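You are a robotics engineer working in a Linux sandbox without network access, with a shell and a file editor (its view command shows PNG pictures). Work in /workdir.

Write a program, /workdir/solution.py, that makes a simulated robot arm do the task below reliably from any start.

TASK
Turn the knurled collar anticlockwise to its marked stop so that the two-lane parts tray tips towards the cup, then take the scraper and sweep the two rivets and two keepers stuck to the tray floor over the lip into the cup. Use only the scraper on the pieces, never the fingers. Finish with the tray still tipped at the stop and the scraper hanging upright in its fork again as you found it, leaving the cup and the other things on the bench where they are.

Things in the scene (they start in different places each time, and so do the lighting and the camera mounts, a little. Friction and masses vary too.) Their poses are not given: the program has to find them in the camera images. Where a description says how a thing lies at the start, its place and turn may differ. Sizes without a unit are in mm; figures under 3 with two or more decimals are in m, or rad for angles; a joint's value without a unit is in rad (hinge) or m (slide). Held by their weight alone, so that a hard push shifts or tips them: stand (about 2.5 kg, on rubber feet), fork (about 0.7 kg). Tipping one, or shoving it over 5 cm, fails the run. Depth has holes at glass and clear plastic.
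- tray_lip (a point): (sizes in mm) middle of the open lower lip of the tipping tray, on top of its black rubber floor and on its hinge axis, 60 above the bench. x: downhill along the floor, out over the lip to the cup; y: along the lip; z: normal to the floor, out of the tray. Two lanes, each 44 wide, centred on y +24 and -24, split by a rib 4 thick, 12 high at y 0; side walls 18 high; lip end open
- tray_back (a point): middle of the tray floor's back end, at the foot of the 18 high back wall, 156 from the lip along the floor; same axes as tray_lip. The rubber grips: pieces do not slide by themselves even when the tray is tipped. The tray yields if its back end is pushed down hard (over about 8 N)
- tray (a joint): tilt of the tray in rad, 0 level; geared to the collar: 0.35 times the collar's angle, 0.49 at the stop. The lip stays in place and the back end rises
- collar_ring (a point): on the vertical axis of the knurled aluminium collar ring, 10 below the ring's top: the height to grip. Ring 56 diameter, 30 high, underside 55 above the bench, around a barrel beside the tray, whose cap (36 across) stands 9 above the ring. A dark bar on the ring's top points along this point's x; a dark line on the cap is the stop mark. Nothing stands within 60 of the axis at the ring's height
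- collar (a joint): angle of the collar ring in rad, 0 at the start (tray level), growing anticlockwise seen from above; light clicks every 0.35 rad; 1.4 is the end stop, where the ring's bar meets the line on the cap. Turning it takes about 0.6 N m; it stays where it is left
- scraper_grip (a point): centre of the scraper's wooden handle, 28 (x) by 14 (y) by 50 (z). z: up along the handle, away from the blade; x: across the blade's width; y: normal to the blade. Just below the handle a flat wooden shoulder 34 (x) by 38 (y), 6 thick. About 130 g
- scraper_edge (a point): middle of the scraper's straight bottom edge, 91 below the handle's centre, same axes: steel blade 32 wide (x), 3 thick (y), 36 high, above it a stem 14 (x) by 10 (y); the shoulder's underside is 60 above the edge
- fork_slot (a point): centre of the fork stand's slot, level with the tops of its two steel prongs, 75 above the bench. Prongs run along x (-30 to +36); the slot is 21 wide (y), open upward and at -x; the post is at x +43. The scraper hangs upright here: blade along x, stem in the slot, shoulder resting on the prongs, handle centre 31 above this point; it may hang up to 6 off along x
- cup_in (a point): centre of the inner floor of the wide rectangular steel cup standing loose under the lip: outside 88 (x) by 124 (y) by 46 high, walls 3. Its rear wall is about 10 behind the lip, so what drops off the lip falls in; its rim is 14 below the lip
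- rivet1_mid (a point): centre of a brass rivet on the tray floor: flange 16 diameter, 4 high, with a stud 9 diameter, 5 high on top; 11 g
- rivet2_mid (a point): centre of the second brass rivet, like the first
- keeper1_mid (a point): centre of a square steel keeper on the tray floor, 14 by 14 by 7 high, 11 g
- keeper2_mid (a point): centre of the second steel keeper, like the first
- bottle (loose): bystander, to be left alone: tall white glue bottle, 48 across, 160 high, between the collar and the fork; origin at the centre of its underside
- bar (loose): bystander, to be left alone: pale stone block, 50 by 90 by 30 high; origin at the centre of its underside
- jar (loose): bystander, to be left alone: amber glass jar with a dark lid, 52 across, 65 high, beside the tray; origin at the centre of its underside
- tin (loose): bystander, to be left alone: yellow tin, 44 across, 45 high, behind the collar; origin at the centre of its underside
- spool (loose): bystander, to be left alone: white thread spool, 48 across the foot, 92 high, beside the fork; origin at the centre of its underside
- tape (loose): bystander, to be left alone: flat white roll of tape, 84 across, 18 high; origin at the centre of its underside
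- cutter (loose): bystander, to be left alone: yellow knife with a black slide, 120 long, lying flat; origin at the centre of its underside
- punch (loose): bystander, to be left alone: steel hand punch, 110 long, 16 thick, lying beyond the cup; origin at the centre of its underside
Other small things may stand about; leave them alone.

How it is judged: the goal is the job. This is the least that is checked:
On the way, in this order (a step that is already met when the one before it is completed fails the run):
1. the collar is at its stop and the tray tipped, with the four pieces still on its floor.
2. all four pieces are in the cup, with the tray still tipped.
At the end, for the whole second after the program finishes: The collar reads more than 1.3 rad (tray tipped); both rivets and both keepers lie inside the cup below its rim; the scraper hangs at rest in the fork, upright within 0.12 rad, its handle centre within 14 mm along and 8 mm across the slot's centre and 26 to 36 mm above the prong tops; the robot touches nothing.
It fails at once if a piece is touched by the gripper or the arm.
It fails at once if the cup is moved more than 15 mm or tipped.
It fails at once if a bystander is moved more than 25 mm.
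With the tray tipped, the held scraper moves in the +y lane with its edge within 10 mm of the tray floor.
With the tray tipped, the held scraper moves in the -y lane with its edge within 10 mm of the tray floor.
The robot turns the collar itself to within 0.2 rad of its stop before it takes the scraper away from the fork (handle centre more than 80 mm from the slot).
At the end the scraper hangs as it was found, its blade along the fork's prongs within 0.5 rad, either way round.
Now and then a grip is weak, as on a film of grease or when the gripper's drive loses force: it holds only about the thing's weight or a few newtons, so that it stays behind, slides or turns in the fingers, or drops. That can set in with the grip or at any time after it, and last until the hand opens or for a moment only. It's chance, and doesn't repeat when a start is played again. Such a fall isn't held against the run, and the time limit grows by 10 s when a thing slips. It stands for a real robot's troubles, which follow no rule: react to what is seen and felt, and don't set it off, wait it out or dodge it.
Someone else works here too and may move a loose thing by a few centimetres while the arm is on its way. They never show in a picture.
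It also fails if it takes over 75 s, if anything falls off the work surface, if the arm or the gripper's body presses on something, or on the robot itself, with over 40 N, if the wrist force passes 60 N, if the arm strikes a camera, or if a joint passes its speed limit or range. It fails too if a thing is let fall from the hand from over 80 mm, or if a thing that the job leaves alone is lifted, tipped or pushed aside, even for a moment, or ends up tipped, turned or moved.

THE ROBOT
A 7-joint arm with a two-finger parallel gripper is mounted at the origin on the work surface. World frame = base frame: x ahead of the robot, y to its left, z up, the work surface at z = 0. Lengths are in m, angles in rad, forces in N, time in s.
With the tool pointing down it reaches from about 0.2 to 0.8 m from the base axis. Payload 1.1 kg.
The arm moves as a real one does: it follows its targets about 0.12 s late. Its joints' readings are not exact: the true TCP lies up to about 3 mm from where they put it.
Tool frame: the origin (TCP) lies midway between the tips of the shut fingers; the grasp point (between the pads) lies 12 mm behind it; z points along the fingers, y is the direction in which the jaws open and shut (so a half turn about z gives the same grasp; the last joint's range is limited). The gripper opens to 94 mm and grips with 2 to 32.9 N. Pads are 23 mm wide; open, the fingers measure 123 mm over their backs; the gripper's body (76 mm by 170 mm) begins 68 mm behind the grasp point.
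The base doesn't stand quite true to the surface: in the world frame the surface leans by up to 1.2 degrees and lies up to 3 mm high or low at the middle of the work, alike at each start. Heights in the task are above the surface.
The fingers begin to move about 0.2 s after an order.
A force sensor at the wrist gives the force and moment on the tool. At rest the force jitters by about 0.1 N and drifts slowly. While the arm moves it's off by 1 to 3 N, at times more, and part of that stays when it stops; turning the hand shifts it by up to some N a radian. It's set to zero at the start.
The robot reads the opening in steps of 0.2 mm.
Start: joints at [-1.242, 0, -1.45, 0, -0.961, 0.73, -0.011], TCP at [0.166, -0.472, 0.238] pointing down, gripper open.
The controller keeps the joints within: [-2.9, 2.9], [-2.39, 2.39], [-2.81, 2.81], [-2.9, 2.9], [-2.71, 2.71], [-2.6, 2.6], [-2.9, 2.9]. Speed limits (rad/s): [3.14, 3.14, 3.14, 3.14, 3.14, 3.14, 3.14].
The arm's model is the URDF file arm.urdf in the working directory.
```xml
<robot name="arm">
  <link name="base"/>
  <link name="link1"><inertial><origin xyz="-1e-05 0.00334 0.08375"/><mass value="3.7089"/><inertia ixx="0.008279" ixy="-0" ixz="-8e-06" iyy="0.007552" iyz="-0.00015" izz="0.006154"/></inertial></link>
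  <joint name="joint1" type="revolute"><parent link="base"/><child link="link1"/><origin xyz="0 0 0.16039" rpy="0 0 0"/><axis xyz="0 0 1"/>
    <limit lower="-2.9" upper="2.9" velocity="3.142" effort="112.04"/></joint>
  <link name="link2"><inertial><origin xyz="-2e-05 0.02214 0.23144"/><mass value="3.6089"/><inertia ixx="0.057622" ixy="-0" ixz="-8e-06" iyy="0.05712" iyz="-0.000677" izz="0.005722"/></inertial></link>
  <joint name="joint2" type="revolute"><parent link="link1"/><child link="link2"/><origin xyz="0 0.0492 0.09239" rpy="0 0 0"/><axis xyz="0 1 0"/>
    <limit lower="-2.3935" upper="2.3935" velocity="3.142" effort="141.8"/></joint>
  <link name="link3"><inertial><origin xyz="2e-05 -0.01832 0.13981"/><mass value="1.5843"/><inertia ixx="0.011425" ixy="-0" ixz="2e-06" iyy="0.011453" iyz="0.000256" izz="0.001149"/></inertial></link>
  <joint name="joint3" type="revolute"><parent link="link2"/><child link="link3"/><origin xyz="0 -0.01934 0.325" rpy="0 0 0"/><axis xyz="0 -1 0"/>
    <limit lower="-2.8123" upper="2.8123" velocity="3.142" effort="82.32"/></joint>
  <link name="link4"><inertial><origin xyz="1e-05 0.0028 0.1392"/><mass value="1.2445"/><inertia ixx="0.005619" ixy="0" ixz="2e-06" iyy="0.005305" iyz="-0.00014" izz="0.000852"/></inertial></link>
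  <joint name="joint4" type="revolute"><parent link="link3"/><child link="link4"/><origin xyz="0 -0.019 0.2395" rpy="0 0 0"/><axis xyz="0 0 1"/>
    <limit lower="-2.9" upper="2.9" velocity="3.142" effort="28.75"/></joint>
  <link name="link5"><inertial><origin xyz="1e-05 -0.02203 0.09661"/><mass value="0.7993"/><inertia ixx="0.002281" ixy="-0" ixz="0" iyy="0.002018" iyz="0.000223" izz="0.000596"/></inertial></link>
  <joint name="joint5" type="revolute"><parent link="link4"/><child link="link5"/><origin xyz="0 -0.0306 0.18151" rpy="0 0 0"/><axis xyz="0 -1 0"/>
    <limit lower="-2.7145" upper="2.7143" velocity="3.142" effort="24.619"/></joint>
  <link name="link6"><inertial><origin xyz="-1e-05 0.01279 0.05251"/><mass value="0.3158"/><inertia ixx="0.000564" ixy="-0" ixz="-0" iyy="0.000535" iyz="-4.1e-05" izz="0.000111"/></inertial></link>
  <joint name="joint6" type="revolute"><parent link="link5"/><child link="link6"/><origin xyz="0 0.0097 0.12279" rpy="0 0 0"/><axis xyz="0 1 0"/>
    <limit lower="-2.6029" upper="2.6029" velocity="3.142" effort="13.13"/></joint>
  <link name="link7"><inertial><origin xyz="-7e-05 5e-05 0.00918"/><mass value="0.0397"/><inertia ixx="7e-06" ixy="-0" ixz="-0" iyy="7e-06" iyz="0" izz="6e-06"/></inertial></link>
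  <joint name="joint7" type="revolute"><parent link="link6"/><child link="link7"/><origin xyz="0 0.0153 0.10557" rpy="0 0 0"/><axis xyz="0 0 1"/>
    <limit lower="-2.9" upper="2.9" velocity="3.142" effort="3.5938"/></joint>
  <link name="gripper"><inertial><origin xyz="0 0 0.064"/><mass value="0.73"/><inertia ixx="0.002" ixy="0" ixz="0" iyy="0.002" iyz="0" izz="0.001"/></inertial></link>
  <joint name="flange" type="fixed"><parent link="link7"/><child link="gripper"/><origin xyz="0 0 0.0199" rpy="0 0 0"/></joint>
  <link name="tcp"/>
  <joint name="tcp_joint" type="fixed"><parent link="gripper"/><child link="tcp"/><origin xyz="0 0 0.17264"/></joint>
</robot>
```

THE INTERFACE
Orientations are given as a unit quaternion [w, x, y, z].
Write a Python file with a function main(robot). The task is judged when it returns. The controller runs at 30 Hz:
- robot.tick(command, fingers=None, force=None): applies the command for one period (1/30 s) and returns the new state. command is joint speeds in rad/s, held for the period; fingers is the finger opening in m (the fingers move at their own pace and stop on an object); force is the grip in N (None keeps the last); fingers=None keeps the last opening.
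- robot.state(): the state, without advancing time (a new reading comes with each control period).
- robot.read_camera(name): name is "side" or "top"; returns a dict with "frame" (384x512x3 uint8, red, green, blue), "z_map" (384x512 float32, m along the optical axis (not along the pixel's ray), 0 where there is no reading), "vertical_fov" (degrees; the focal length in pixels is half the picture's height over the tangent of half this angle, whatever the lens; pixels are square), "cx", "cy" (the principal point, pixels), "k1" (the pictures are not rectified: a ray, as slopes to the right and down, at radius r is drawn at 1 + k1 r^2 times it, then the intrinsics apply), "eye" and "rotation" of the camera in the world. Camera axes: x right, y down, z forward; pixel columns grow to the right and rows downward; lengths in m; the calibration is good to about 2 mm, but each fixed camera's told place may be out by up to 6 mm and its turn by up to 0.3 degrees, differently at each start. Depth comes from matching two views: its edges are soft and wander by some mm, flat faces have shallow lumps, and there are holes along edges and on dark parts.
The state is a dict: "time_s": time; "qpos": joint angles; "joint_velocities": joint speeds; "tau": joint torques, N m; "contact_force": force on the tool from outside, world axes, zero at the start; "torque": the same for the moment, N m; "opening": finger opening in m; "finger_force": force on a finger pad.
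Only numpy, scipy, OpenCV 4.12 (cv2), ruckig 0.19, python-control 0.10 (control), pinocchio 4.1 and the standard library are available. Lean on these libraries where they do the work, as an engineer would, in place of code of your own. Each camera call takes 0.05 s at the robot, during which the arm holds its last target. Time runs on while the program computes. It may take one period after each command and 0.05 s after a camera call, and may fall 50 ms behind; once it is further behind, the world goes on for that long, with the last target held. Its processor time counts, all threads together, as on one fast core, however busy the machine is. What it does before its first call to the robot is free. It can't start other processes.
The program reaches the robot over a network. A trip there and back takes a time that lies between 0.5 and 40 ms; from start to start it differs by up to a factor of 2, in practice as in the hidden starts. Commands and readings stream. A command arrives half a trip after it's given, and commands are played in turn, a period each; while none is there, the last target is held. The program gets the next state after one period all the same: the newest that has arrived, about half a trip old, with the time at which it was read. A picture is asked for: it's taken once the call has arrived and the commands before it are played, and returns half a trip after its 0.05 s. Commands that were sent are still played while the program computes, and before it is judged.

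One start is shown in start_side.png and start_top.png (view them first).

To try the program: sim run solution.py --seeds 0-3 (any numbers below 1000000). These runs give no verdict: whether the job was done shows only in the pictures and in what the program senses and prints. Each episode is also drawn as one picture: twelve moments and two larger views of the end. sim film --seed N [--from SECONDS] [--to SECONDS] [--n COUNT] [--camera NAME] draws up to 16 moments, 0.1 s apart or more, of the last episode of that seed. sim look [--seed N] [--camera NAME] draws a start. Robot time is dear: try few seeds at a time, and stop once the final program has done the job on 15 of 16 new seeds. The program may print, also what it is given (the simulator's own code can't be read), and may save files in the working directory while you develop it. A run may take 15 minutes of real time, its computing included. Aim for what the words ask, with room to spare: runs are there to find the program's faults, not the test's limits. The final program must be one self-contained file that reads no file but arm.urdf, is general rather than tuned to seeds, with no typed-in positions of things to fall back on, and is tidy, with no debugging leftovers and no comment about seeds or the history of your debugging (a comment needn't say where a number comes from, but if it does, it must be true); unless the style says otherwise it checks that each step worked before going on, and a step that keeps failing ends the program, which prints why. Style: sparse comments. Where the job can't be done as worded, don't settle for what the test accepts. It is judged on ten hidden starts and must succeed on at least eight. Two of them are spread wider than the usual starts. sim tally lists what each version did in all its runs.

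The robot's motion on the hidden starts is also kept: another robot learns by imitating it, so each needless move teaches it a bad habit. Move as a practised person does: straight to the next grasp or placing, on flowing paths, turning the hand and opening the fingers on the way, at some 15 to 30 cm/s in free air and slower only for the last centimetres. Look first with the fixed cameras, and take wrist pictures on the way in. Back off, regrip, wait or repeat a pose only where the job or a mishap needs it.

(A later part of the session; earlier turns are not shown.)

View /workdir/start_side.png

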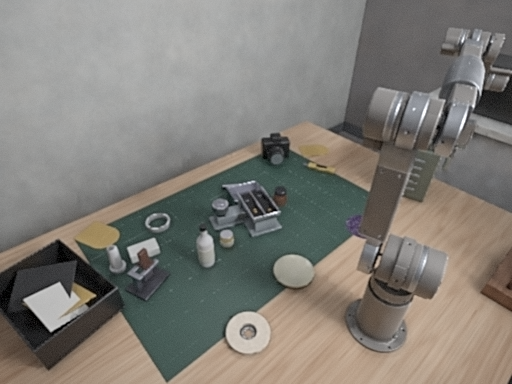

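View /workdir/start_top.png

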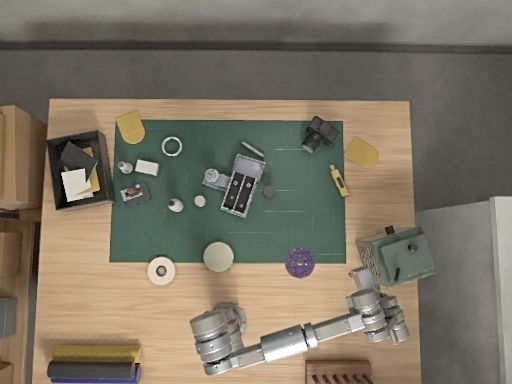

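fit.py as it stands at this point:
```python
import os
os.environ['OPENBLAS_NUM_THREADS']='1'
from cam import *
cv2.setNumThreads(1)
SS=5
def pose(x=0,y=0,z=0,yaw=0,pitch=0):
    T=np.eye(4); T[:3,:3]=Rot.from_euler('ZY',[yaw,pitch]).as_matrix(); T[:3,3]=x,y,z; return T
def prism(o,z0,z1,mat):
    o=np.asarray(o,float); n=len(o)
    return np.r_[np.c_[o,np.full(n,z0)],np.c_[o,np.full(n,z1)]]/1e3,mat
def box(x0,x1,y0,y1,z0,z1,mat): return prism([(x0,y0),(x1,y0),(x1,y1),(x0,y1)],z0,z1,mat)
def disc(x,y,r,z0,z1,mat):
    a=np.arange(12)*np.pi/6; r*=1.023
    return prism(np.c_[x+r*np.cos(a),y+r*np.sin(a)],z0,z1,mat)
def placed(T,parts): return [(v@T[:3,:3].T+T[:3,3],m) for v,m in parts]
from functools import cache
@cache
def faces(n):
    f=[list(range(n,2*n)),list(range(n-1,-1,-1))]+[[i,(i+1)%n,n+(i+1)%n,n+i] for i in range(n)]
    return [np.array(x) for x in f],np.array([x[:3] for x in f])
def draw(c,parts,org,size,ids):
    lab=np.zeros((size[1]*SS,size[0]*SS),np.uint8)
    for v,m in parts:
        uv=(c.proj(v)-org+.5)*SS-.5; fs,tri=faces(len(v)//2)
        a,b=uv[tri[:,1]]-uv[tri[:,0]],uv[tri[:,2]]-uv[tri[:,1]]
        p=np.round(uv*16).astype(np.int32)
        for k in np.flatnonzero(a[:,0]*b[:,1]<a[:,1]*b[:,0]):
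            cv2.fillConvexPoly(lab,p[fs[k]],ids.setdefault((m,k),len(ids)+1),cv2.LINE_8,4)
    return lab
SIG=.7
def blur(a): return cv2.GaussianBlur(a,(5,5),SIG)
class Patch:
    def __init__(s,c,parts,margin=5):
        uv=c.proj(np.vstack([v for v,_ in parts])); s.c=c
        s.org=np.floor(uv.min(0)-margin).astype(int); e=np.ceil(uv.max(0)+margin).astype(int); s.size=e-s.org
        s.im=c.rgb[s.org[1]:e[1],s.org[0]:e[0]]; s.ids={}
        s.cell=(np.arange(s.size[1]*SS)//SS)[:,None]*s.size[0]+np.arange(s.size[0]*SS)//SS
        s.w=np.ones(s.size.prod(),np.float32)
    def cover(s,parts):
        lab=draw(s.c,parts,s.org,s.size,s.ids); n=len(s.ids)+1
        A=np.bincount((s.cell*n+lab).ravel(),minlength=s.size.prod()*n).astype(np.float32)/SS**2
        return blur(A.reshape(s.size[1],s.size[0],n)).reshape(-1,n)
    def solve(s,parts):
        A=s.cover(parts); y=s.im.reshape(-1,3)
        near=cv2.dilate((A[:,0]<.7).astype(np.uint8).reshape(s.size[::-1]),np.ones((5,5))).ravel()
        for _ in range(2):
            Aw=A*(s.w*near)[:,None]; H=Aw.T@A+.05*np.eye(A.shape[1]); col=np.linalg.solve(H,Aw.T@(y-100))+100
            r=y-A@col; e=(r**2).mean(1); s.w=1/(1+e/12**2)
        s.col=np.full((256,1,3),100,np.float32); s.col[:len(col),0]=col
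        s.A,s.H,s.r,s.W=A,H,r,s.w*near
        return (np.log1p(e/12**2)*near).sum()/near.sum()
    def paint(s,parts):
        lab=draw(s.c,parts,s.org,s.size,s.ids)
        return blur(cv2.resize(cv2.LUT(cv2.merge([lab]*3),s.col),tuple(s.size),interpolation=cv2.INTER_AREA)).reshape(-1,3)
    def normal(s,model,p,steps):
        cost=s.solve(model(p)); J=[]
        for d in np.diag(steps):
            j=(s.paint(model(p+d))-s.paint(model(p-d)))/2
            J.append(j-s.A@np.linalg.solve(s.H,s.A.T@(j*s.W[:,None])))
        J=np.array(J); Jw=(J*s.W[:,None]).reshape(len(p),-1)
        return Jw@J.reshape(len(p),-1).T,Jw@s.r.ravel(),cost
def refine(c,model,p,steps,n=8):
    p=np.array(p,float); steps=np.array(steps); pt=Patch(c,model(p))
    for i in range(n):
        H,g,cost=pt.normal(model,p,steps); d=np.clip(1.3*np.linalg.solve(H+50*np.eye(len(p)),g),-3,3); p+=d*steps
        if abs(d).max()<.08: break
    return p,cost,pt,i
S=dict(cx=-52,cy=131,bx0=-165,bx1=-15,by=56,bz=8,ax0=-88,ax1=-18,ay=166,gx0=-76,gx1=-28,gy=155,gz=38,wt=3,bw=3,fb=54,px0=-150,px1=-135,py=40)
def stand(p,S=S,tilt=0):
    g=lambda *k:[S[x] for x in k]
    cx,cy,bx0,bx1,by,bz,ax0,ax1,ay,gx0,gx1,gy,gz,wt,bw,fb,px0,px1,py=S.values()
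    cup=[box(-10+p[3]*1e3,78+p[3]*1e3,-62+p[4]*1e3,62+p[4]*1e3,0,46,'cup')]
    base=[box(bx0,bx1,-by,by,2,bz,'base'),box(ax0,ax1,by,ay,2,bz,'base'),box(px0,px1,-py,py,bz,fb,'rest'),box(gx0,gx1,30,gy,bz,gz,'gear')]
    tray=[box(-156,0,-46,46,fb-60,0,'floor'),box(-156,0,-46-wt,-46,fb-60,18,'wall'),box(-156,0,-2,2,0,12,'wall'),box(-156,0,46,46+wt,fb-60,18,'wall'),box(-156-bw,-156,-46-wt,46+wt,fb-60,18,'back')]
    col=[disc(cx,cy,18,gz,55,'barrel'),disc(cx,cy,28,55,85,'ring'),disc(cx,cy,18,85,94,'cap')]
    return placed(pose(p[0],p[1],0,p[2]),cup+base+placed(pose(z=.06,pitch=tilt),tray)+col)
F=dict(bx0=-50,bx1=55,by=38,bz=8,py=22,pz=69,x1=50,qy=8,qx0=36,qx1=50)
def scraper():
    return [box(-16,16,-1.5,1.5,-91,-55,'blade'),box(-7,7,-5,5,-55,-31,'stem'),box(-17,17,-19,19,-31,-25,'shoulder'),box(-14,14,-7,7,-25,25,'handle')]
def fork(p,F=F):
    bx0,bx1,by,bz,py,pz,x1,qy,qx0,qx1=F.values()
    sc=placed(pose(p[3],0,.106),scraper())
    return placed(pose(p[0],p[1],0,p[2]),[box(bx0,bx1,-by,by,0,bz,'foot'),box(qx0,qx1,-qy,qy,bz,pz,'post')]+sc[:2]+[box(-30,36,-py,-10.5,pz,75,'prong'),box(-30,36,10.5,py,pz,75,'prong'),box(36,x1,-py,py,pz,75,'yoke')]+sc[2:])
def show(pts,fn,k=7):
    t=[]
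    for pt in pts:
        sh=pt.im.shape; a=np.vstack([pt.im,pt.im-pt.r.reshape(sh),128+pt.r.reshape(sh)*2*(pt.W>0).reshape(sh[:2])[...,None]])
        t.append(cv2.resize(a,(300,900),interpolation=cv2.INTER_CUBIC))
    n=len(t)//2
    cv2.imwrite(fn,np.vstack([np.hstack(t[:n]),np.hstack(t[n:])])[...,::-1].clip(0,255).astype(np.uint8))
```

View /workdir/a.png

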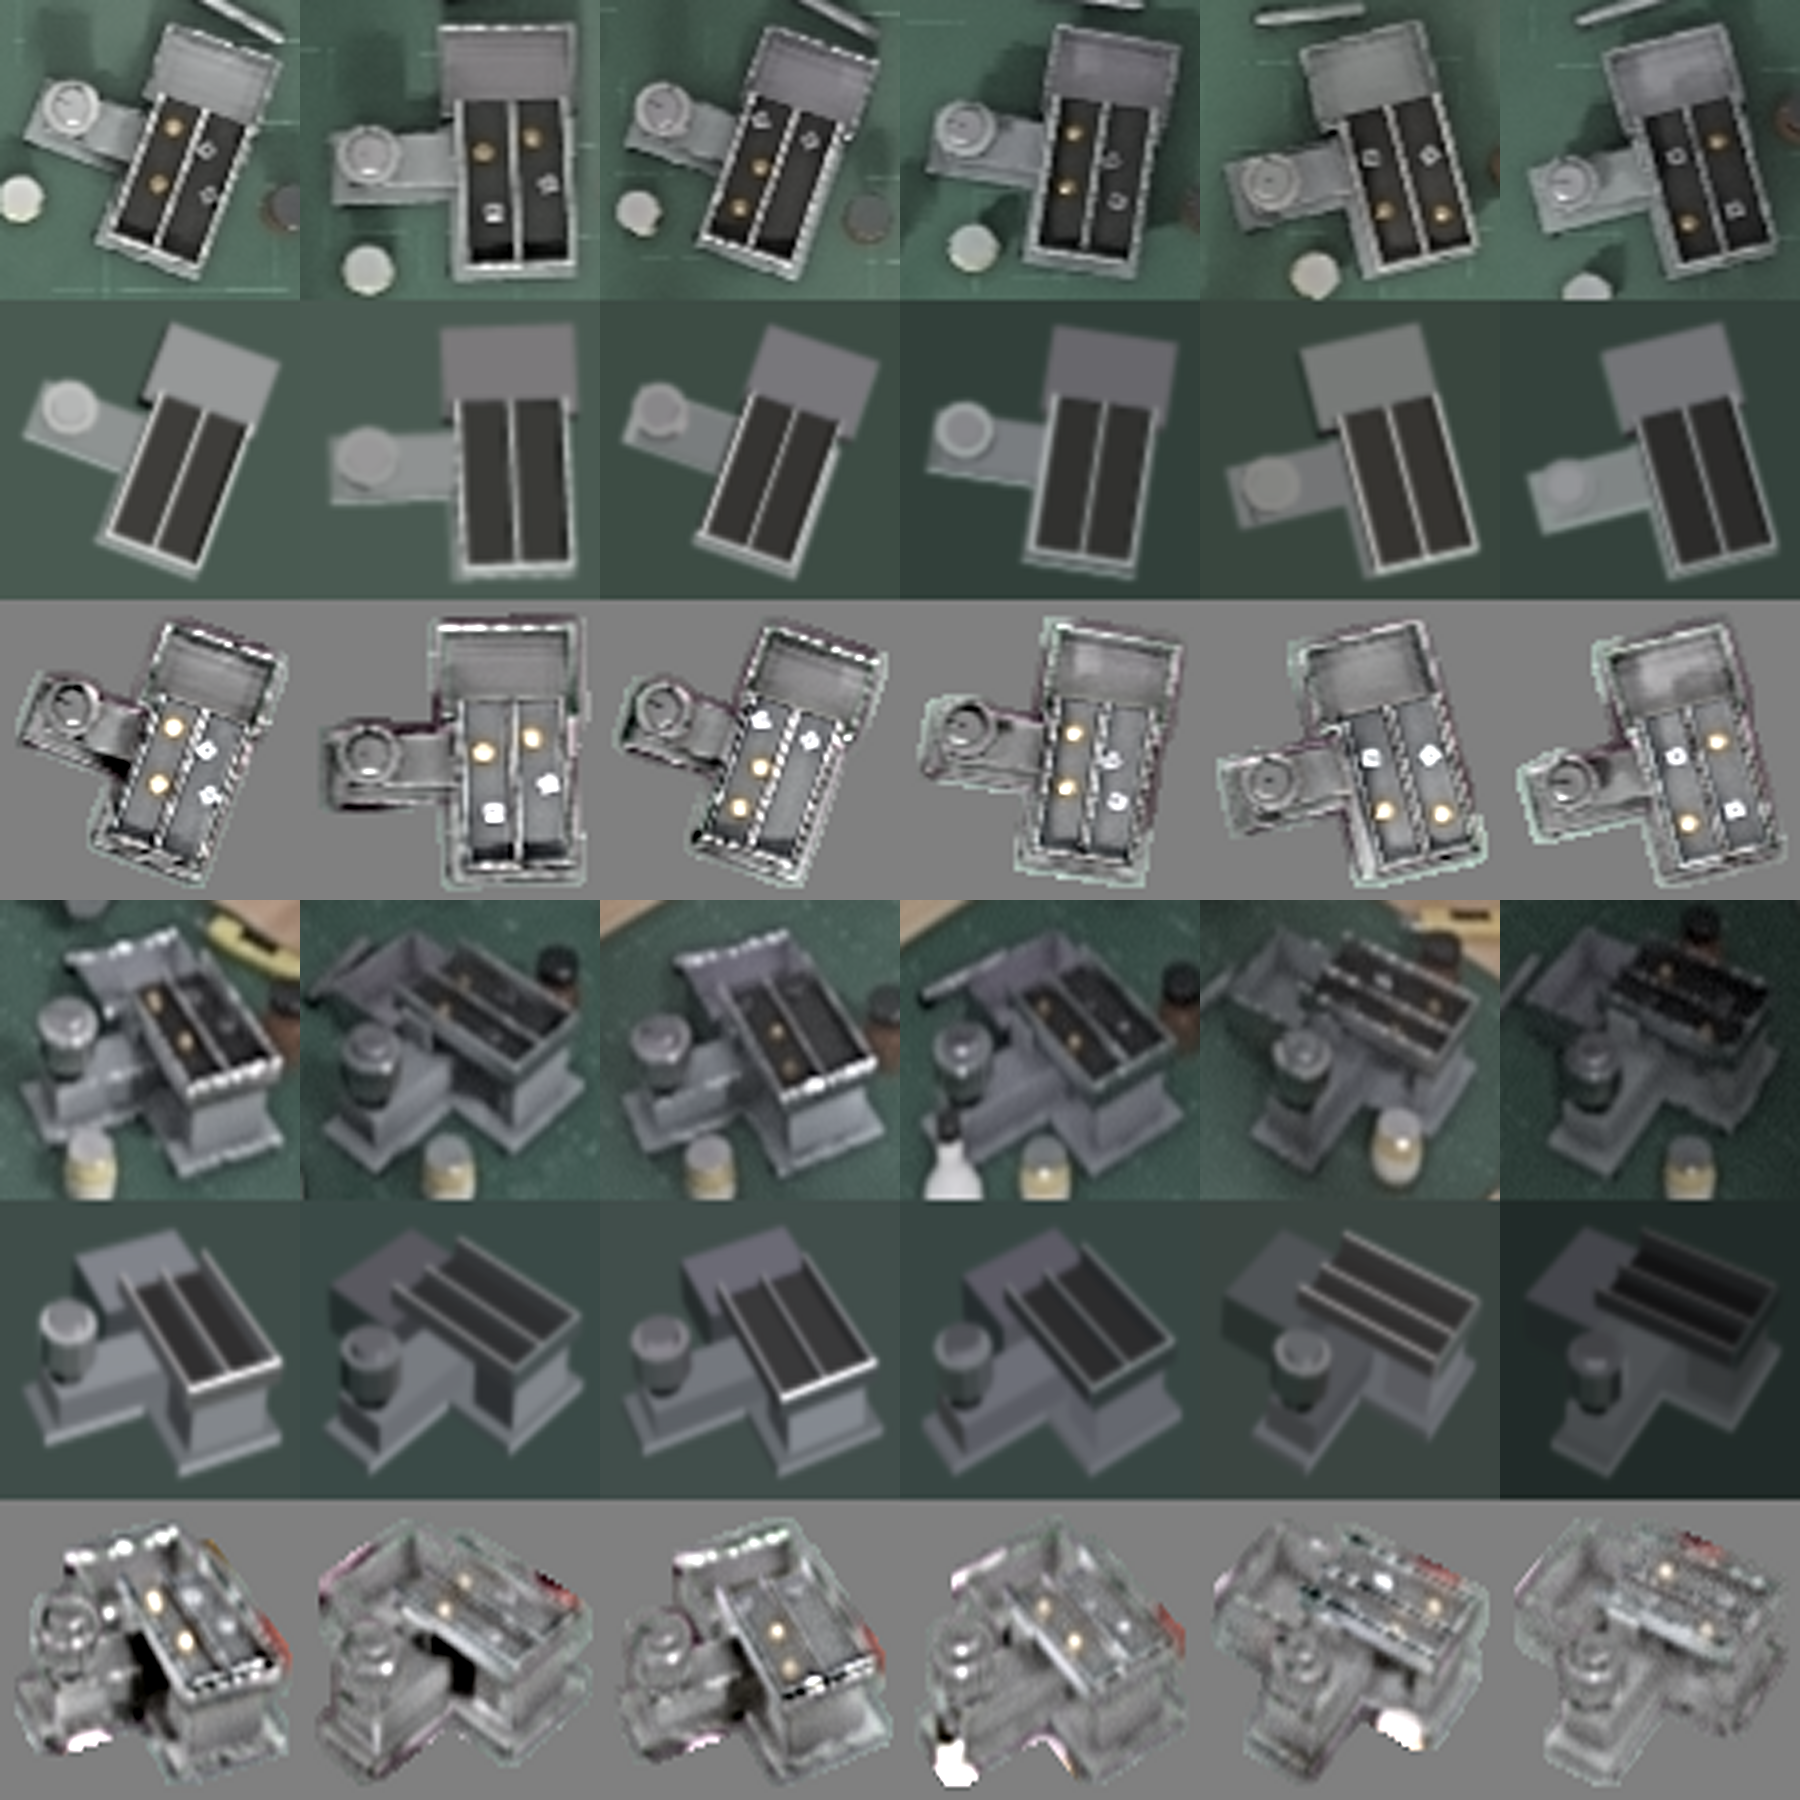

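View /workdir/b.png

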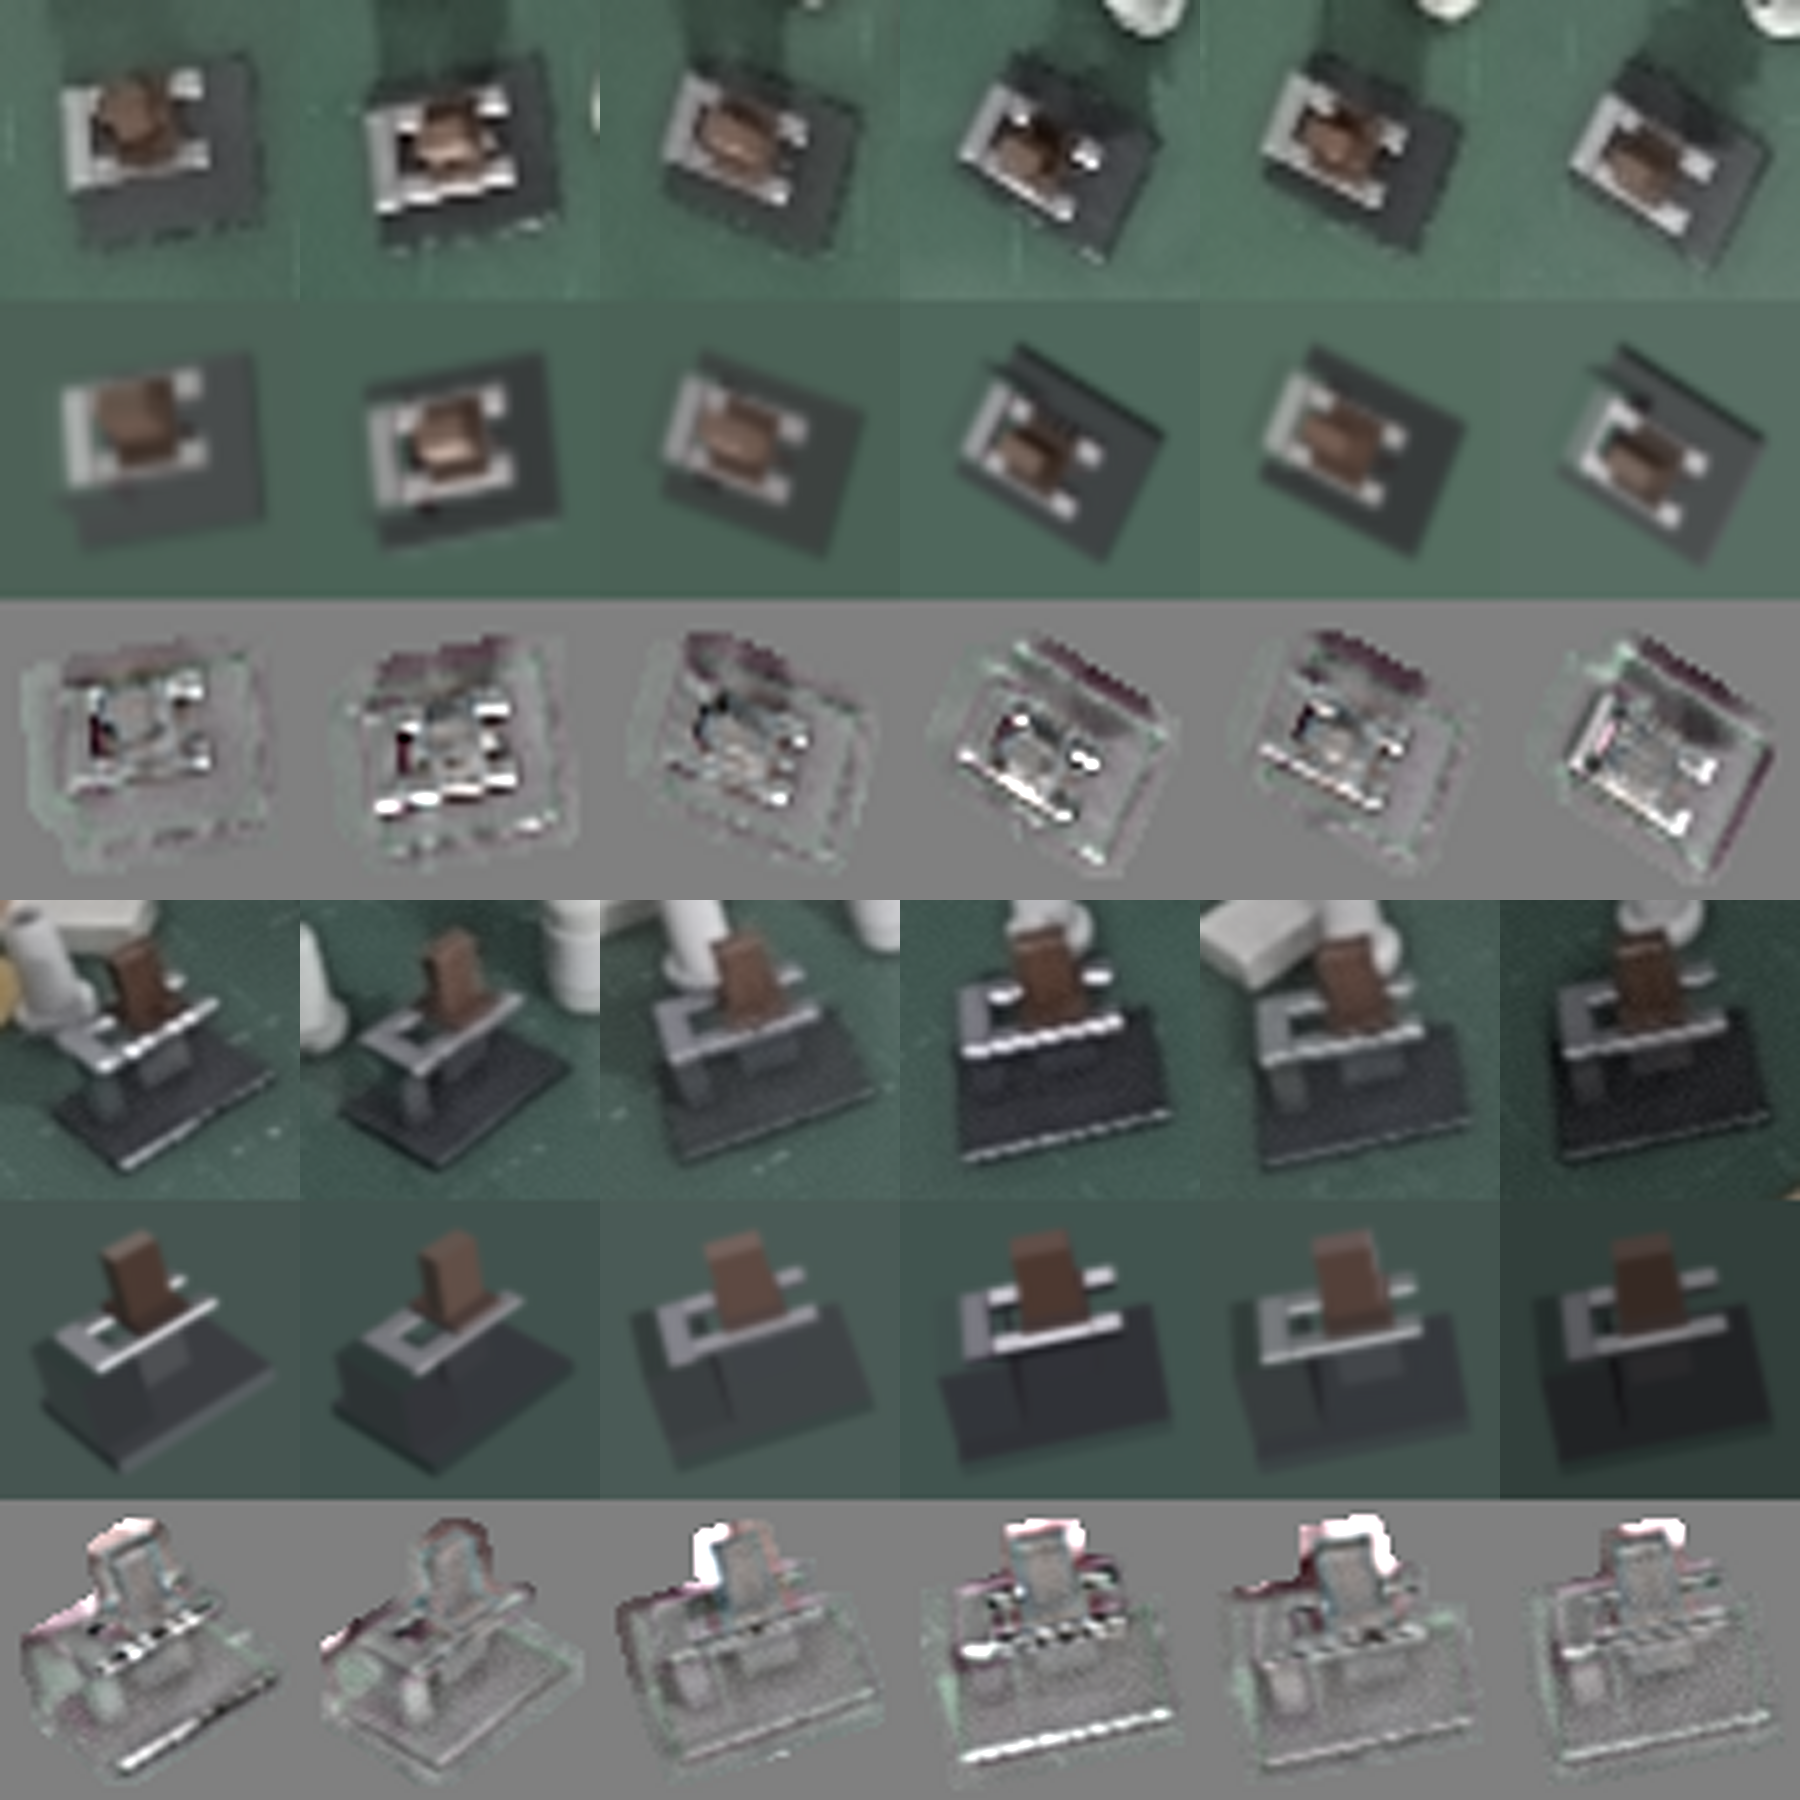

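```bash
cd /workdir; python - <<'E'
s=open('fit.py').read()
s=s.replace("s.im=c.rgb[s.org[1]:e[1],s.org[0]:e[0]];","s.im=c.rgb[s.org[1]:e[1],s.org[0]:e[0]]@MIX.T;")
s=s.replace("SIG=.7","SIG=.65\nMIX=np.array([[.27,.27,.27],[1.5,-1.5,0],[0,-1,1]],np.float32)\nKIND=dict(handle=1,shoulder=1,foot=2,floor=2)")
s=s.replace("""Aw=A*(s.w*near)[:,None]; H=Aw.T@A+.05*np.eye(A.shape[1]); col=np.linalg.solve(H,Aw.T@(y-100))+100""",
"""Aw=A*(s.w*near)[:,None]; H=Aw.T@A+LAM*L+.01*np.eye(A.shape[1]); col=np.linalg.solve(H,Aw.T@y)""")
s=s.replace("        for _ in range(2):\n","        kind=np.array([-1]+[KIND.get(m,0) for m,_ in s.ids]); same=kind[:,None]==kind; L=np.eye(len(kind))-same/same.sum(1)\n        for _ in range(2):\n")
s=s.replace("SS=5","SS=5;LAM=1.")
s=s.replace("np.vstack([pt.im,pt.im-pt.r.reshape(sh),","np.vstack([pt.im@np.linalg.inv(MIX).T,(pt.im-pt.r.reshape(sh))@np.linalg.inv(MIX).T,")
s=s.replace("S=dict(cx=-52,cy=131,bx0=-165,bx1=-15,by=56,bz=8,ax0=-88,ax1=-18,ay=166,gx0=-76,gx1=-28,gy=155,gz=38,wt=3,bw=3,fb=54,px0=-150,px1=-135,py=40)","S=dict(cx=-50,cy=130,bx0=-165,bx1=-16,by=56,bz=10,ax0=-85,ax1=-18,ay=166,gx0=-76,gx1=-27,gy=152,gz=39,wt=4,bw=4,fb=54,px0=-154,px1=-135,py=40)")
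s=s.replace("F=dict(bx0=-50,bx1=55,by=38,bz=8,py=22,pz=69,x1=50,qy=8,qx0=36,qx1=50)","F=dict(bx0=-46,bx1=62,by=40,bz=10,py=22,pz=70,x1=50,qy=7,qx0=36,qx1=50)")
s=s.replace("""    cup=[box(-10+p[3]*1e3,78+p[3]*1e3,-62+p[4]*1e3,62+p[4]*1e3,0,46,'cup')]""",
"""    cup=placed(pose(.034+p[3],p[4]),[box(-44,44,-62,62,0,3,'cupf'),box(41,44,-62,62,0,46,'cup'),box(-44,44,-62,-59,0,46,'cup'),box(-44,-41,-62,62,0,46,'cup'),box(-44,44,59,62,0,46,'cup')])""")
s=s.replace("1.3*np.linalg","1.5*np.linalg")
open('fit.py','w').write(s)
s=open('shape.py').read()
s=s.replace("range(10)","range(5)")
s+="""
"""
open('shape.py','w').write(s)
E
cat > cmp.py <<'E'
import pickle,numpy as np
np.set_printoptions(precision=1,suppress=True,linewidth=200)
a=pickle.load(open('data/ps0.pkl','rb'));b=pickle.load(open('data/ps1.pkl','rb'))
def at(p,x,y): c,s=np.cos(p[2]),np.sin(p[2]); return p[:2]+[c*x-s*y,s*x+c*y]
o=[]
for s in range(16):
  if s==1: continue
  dc=at(a[s,'side'],-.05,.13)-at(a[s,'top'],-.05,.13); dh=at(b[s,'side'],b[s,'side'][3],0)-at(b[s,'top'],b[s,'top'][3],0)
  o.append(np.r_[dc,dh-dc,b[s,'top'][3],b[s,'side'][3]-b[s,'top'][3]]*1e3); print(s,o[-1])
print(np.mean(o,0),np.std(o,0))
E
python shape.py 0 > o0.txt & python shape.py 1 > o1.txt; wait; tail -n 16 o0.txt o1.txt; python cmp.py
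```

View /workdir/b.png

```text
==> o0.txt <==
0.31184401626225017 {'cx': -51.9, 'cy': 130.7, 'bx0': -165.9, 'bx1': -22.3, 'by': 55.7, 'bz': 14.7, 'ax0': -87.5, 'ax1': -23.1, 'ay': 165.4, 'gx0': -80.9, 'gx1': -26.2, 'gy': 150.9, 'gz': 37.2, 'wt': 4.7, 'bw': 6.7, 'fb': 58.8, 'px0': -156.7, 'px1': -120.2, 'py': 41.4}
0 [ 559.36 -280.03 5905.7     1.69    3.16] [-4.56 -0.98  0.82  2.67 -2.58]
2 [ 569.92 -153.14 5965.98   -0.3     1.64] [ 2.44  6.41  0.47  4.97 -1.59]
3 [ 584.98 -173.42   55.58   -2.4    -0.6 ] [-1.2   8.62 -0.18 -0.41  1.15]
4 [ 608.6  -100.81 5954.29   -0.13   -0.85] [ 4.04  5.25  1.12  5.2  -3.97]
5 [ 630.16 -129.99 6111.61   -2.53   -0.52] [ 4.49 -0.9   0.84 -0.03 -3.18]
6 [ 603.53 -249.62 6187.55    2.45    2.56] [ 2.    7.59 -0.21  2.89 -4.31]
7 [ 564.16 -185.62 6076.42   -2.2     1.85] [ 1.35  8.71  0.11  2.96 -1.89]
8 [ 622.22 -119.21  214.19    0.68    0.54] [-7.53  2.66  0.34  7.91 -2.05]
9 [ 501.68 -270.6   206.35    0.21    3.33] [-5.93  8.28  0.27 -1.47  4.06]
10 [ 588.16 -116.21 6010.25   -1.01   -4.29] [ 1.94  6.33  0.64  4.1  -2.46]
11 [ 633.45 -219.15 5923.42   -4.83    2.42] [15.19  3.09  0.57  3.6  -8.05]
12 [ 658.03   36.27 6035.22   -2.57   -1.97] [-3.24  6.51  0.78  7.11 -4.57]
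13 [ 631.63 -165.36 6098.59   -2.66    4.6 ] [-9.69  1.55  0.92  9.2  -3.83]
14 [ 585.03 -148.21  280.6     0.09   -0.55] [ 6.75 -5.37 -0.1  -0.88  1.15]
15 [ 561.24 -198.16 5936.96   -0.35   -1.8 ] [-0.46 -3.27 -0.16 -0.81 -3.  ]

==> o1.txt <==
0.27381852699397696 {'bx0': -44.9, 'bx1': 62.8, 'by': 40.0, 'bz': 10.4, 'py': 22.2, 'pz': 68.5, 'x1': 50.3, 'qy': 16.9, 'qx0': 32.0, 'qx1': 56.7}
0 [ 627.2   344.1  1696.19    2.01] [-2.74 -0.21  0.53 -0.02]
2 [ 584.97  392.99 1148.41   -1.07] [ 0.4   5.8  -0.34 -1.73]
3 [ 441.91  234.27 1760.05   -0.41] [-1.36  6.42 -1.41 -1.17]
4 [ 507.33  325.53 1272.11    3.83] [ 2.94  0.17  0.25 -2.28]
5 [ 378.18  326.34 1062.15    2.15] [ 3.51 -4.18  0.26 -0.14]
6 [ 412.2   348.85 1499.22    4.66] [ 4.51  7.8  -0.   -1.91]
7 [ 402.22  388.62 1561.02    3.2 ] [-2.99  9.43 -0.16 -1.08]
8 [ 560.54  325.82 1484.65    0.99] [-5.5  -2.15 -0.08  1.26]
9 [ 504.4   334.5  1125.52    0.21] [-8.85  5.38  0.33  0.32]
10 [ 461.22  336.37 1730.54   -2.33] [-5.12  6.19 -0.43  0.24]
11 [ 394.31  479.68 1185.25  -27.58] [ 9.37 12.67  5.43 -8.04]
12 [ 588.75  411.05 1282.82  -10.07] [-6.62 -8.66 -0.14 11.8 ]
13 [ 357.39  283.44 1177.15   -2.58] [-7.87 -2.73 -0.32  0.83]
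14 [ 335.74  285.18 1091.37    5.97] [ 1.93  0.41 -0.73 -1.02]
15 [ 354.    318.36 1878.11   -4.95] [-0.16 -2.24 -1.79  2.4 ]
0 [-6.6 -1.   3.8  0.7  2.  -0. ]
2 [ 1.3  6.3 -1.6 -2.1 -1.1 -1.7]
3 [-0.8  8.8 -0.4 -3.5 -0.4 -1.2]
4 [ 1.3  5.1  0.9 -7.1  3.8 -2.3]
5 [ 2.5 -1.3  0.9 -3.   2.2 -0.1]
6 [ 2.5  7.7  1.9 -1.8  4.7 -1.9]
7 [ 1.1  8.7 -4.1 -0.3  3.2 -1.1]
8 [-8.2  2.2  2.8 -3.1  1.   1.3]
9 [-6.5  7.9 -2.2 -2.3  0.2  0.3]
10 [ 0.4  6.2 -5.6  0.3 -2.3  0.2]
11 [ 13.8   3.1  -4.3   1.  -27.6  -8. ]
12 [ -5.1   6.3   1.9  -3.6 -10.1  11.8]
13 [-11.9   1.1   4.3  -3.1  -2.6   0.8]
14 [ 6.9 -5.2 -5.4  4.7  6.  -1. ]
15 [-0.1 -3.3 -0.9  3.3 -5.   2.4]
[-0.6  3.5 -0.5 -1.3 -1.7 -0. ] [6.2 4.4 3.2 2.9 7.9 3.9]
```

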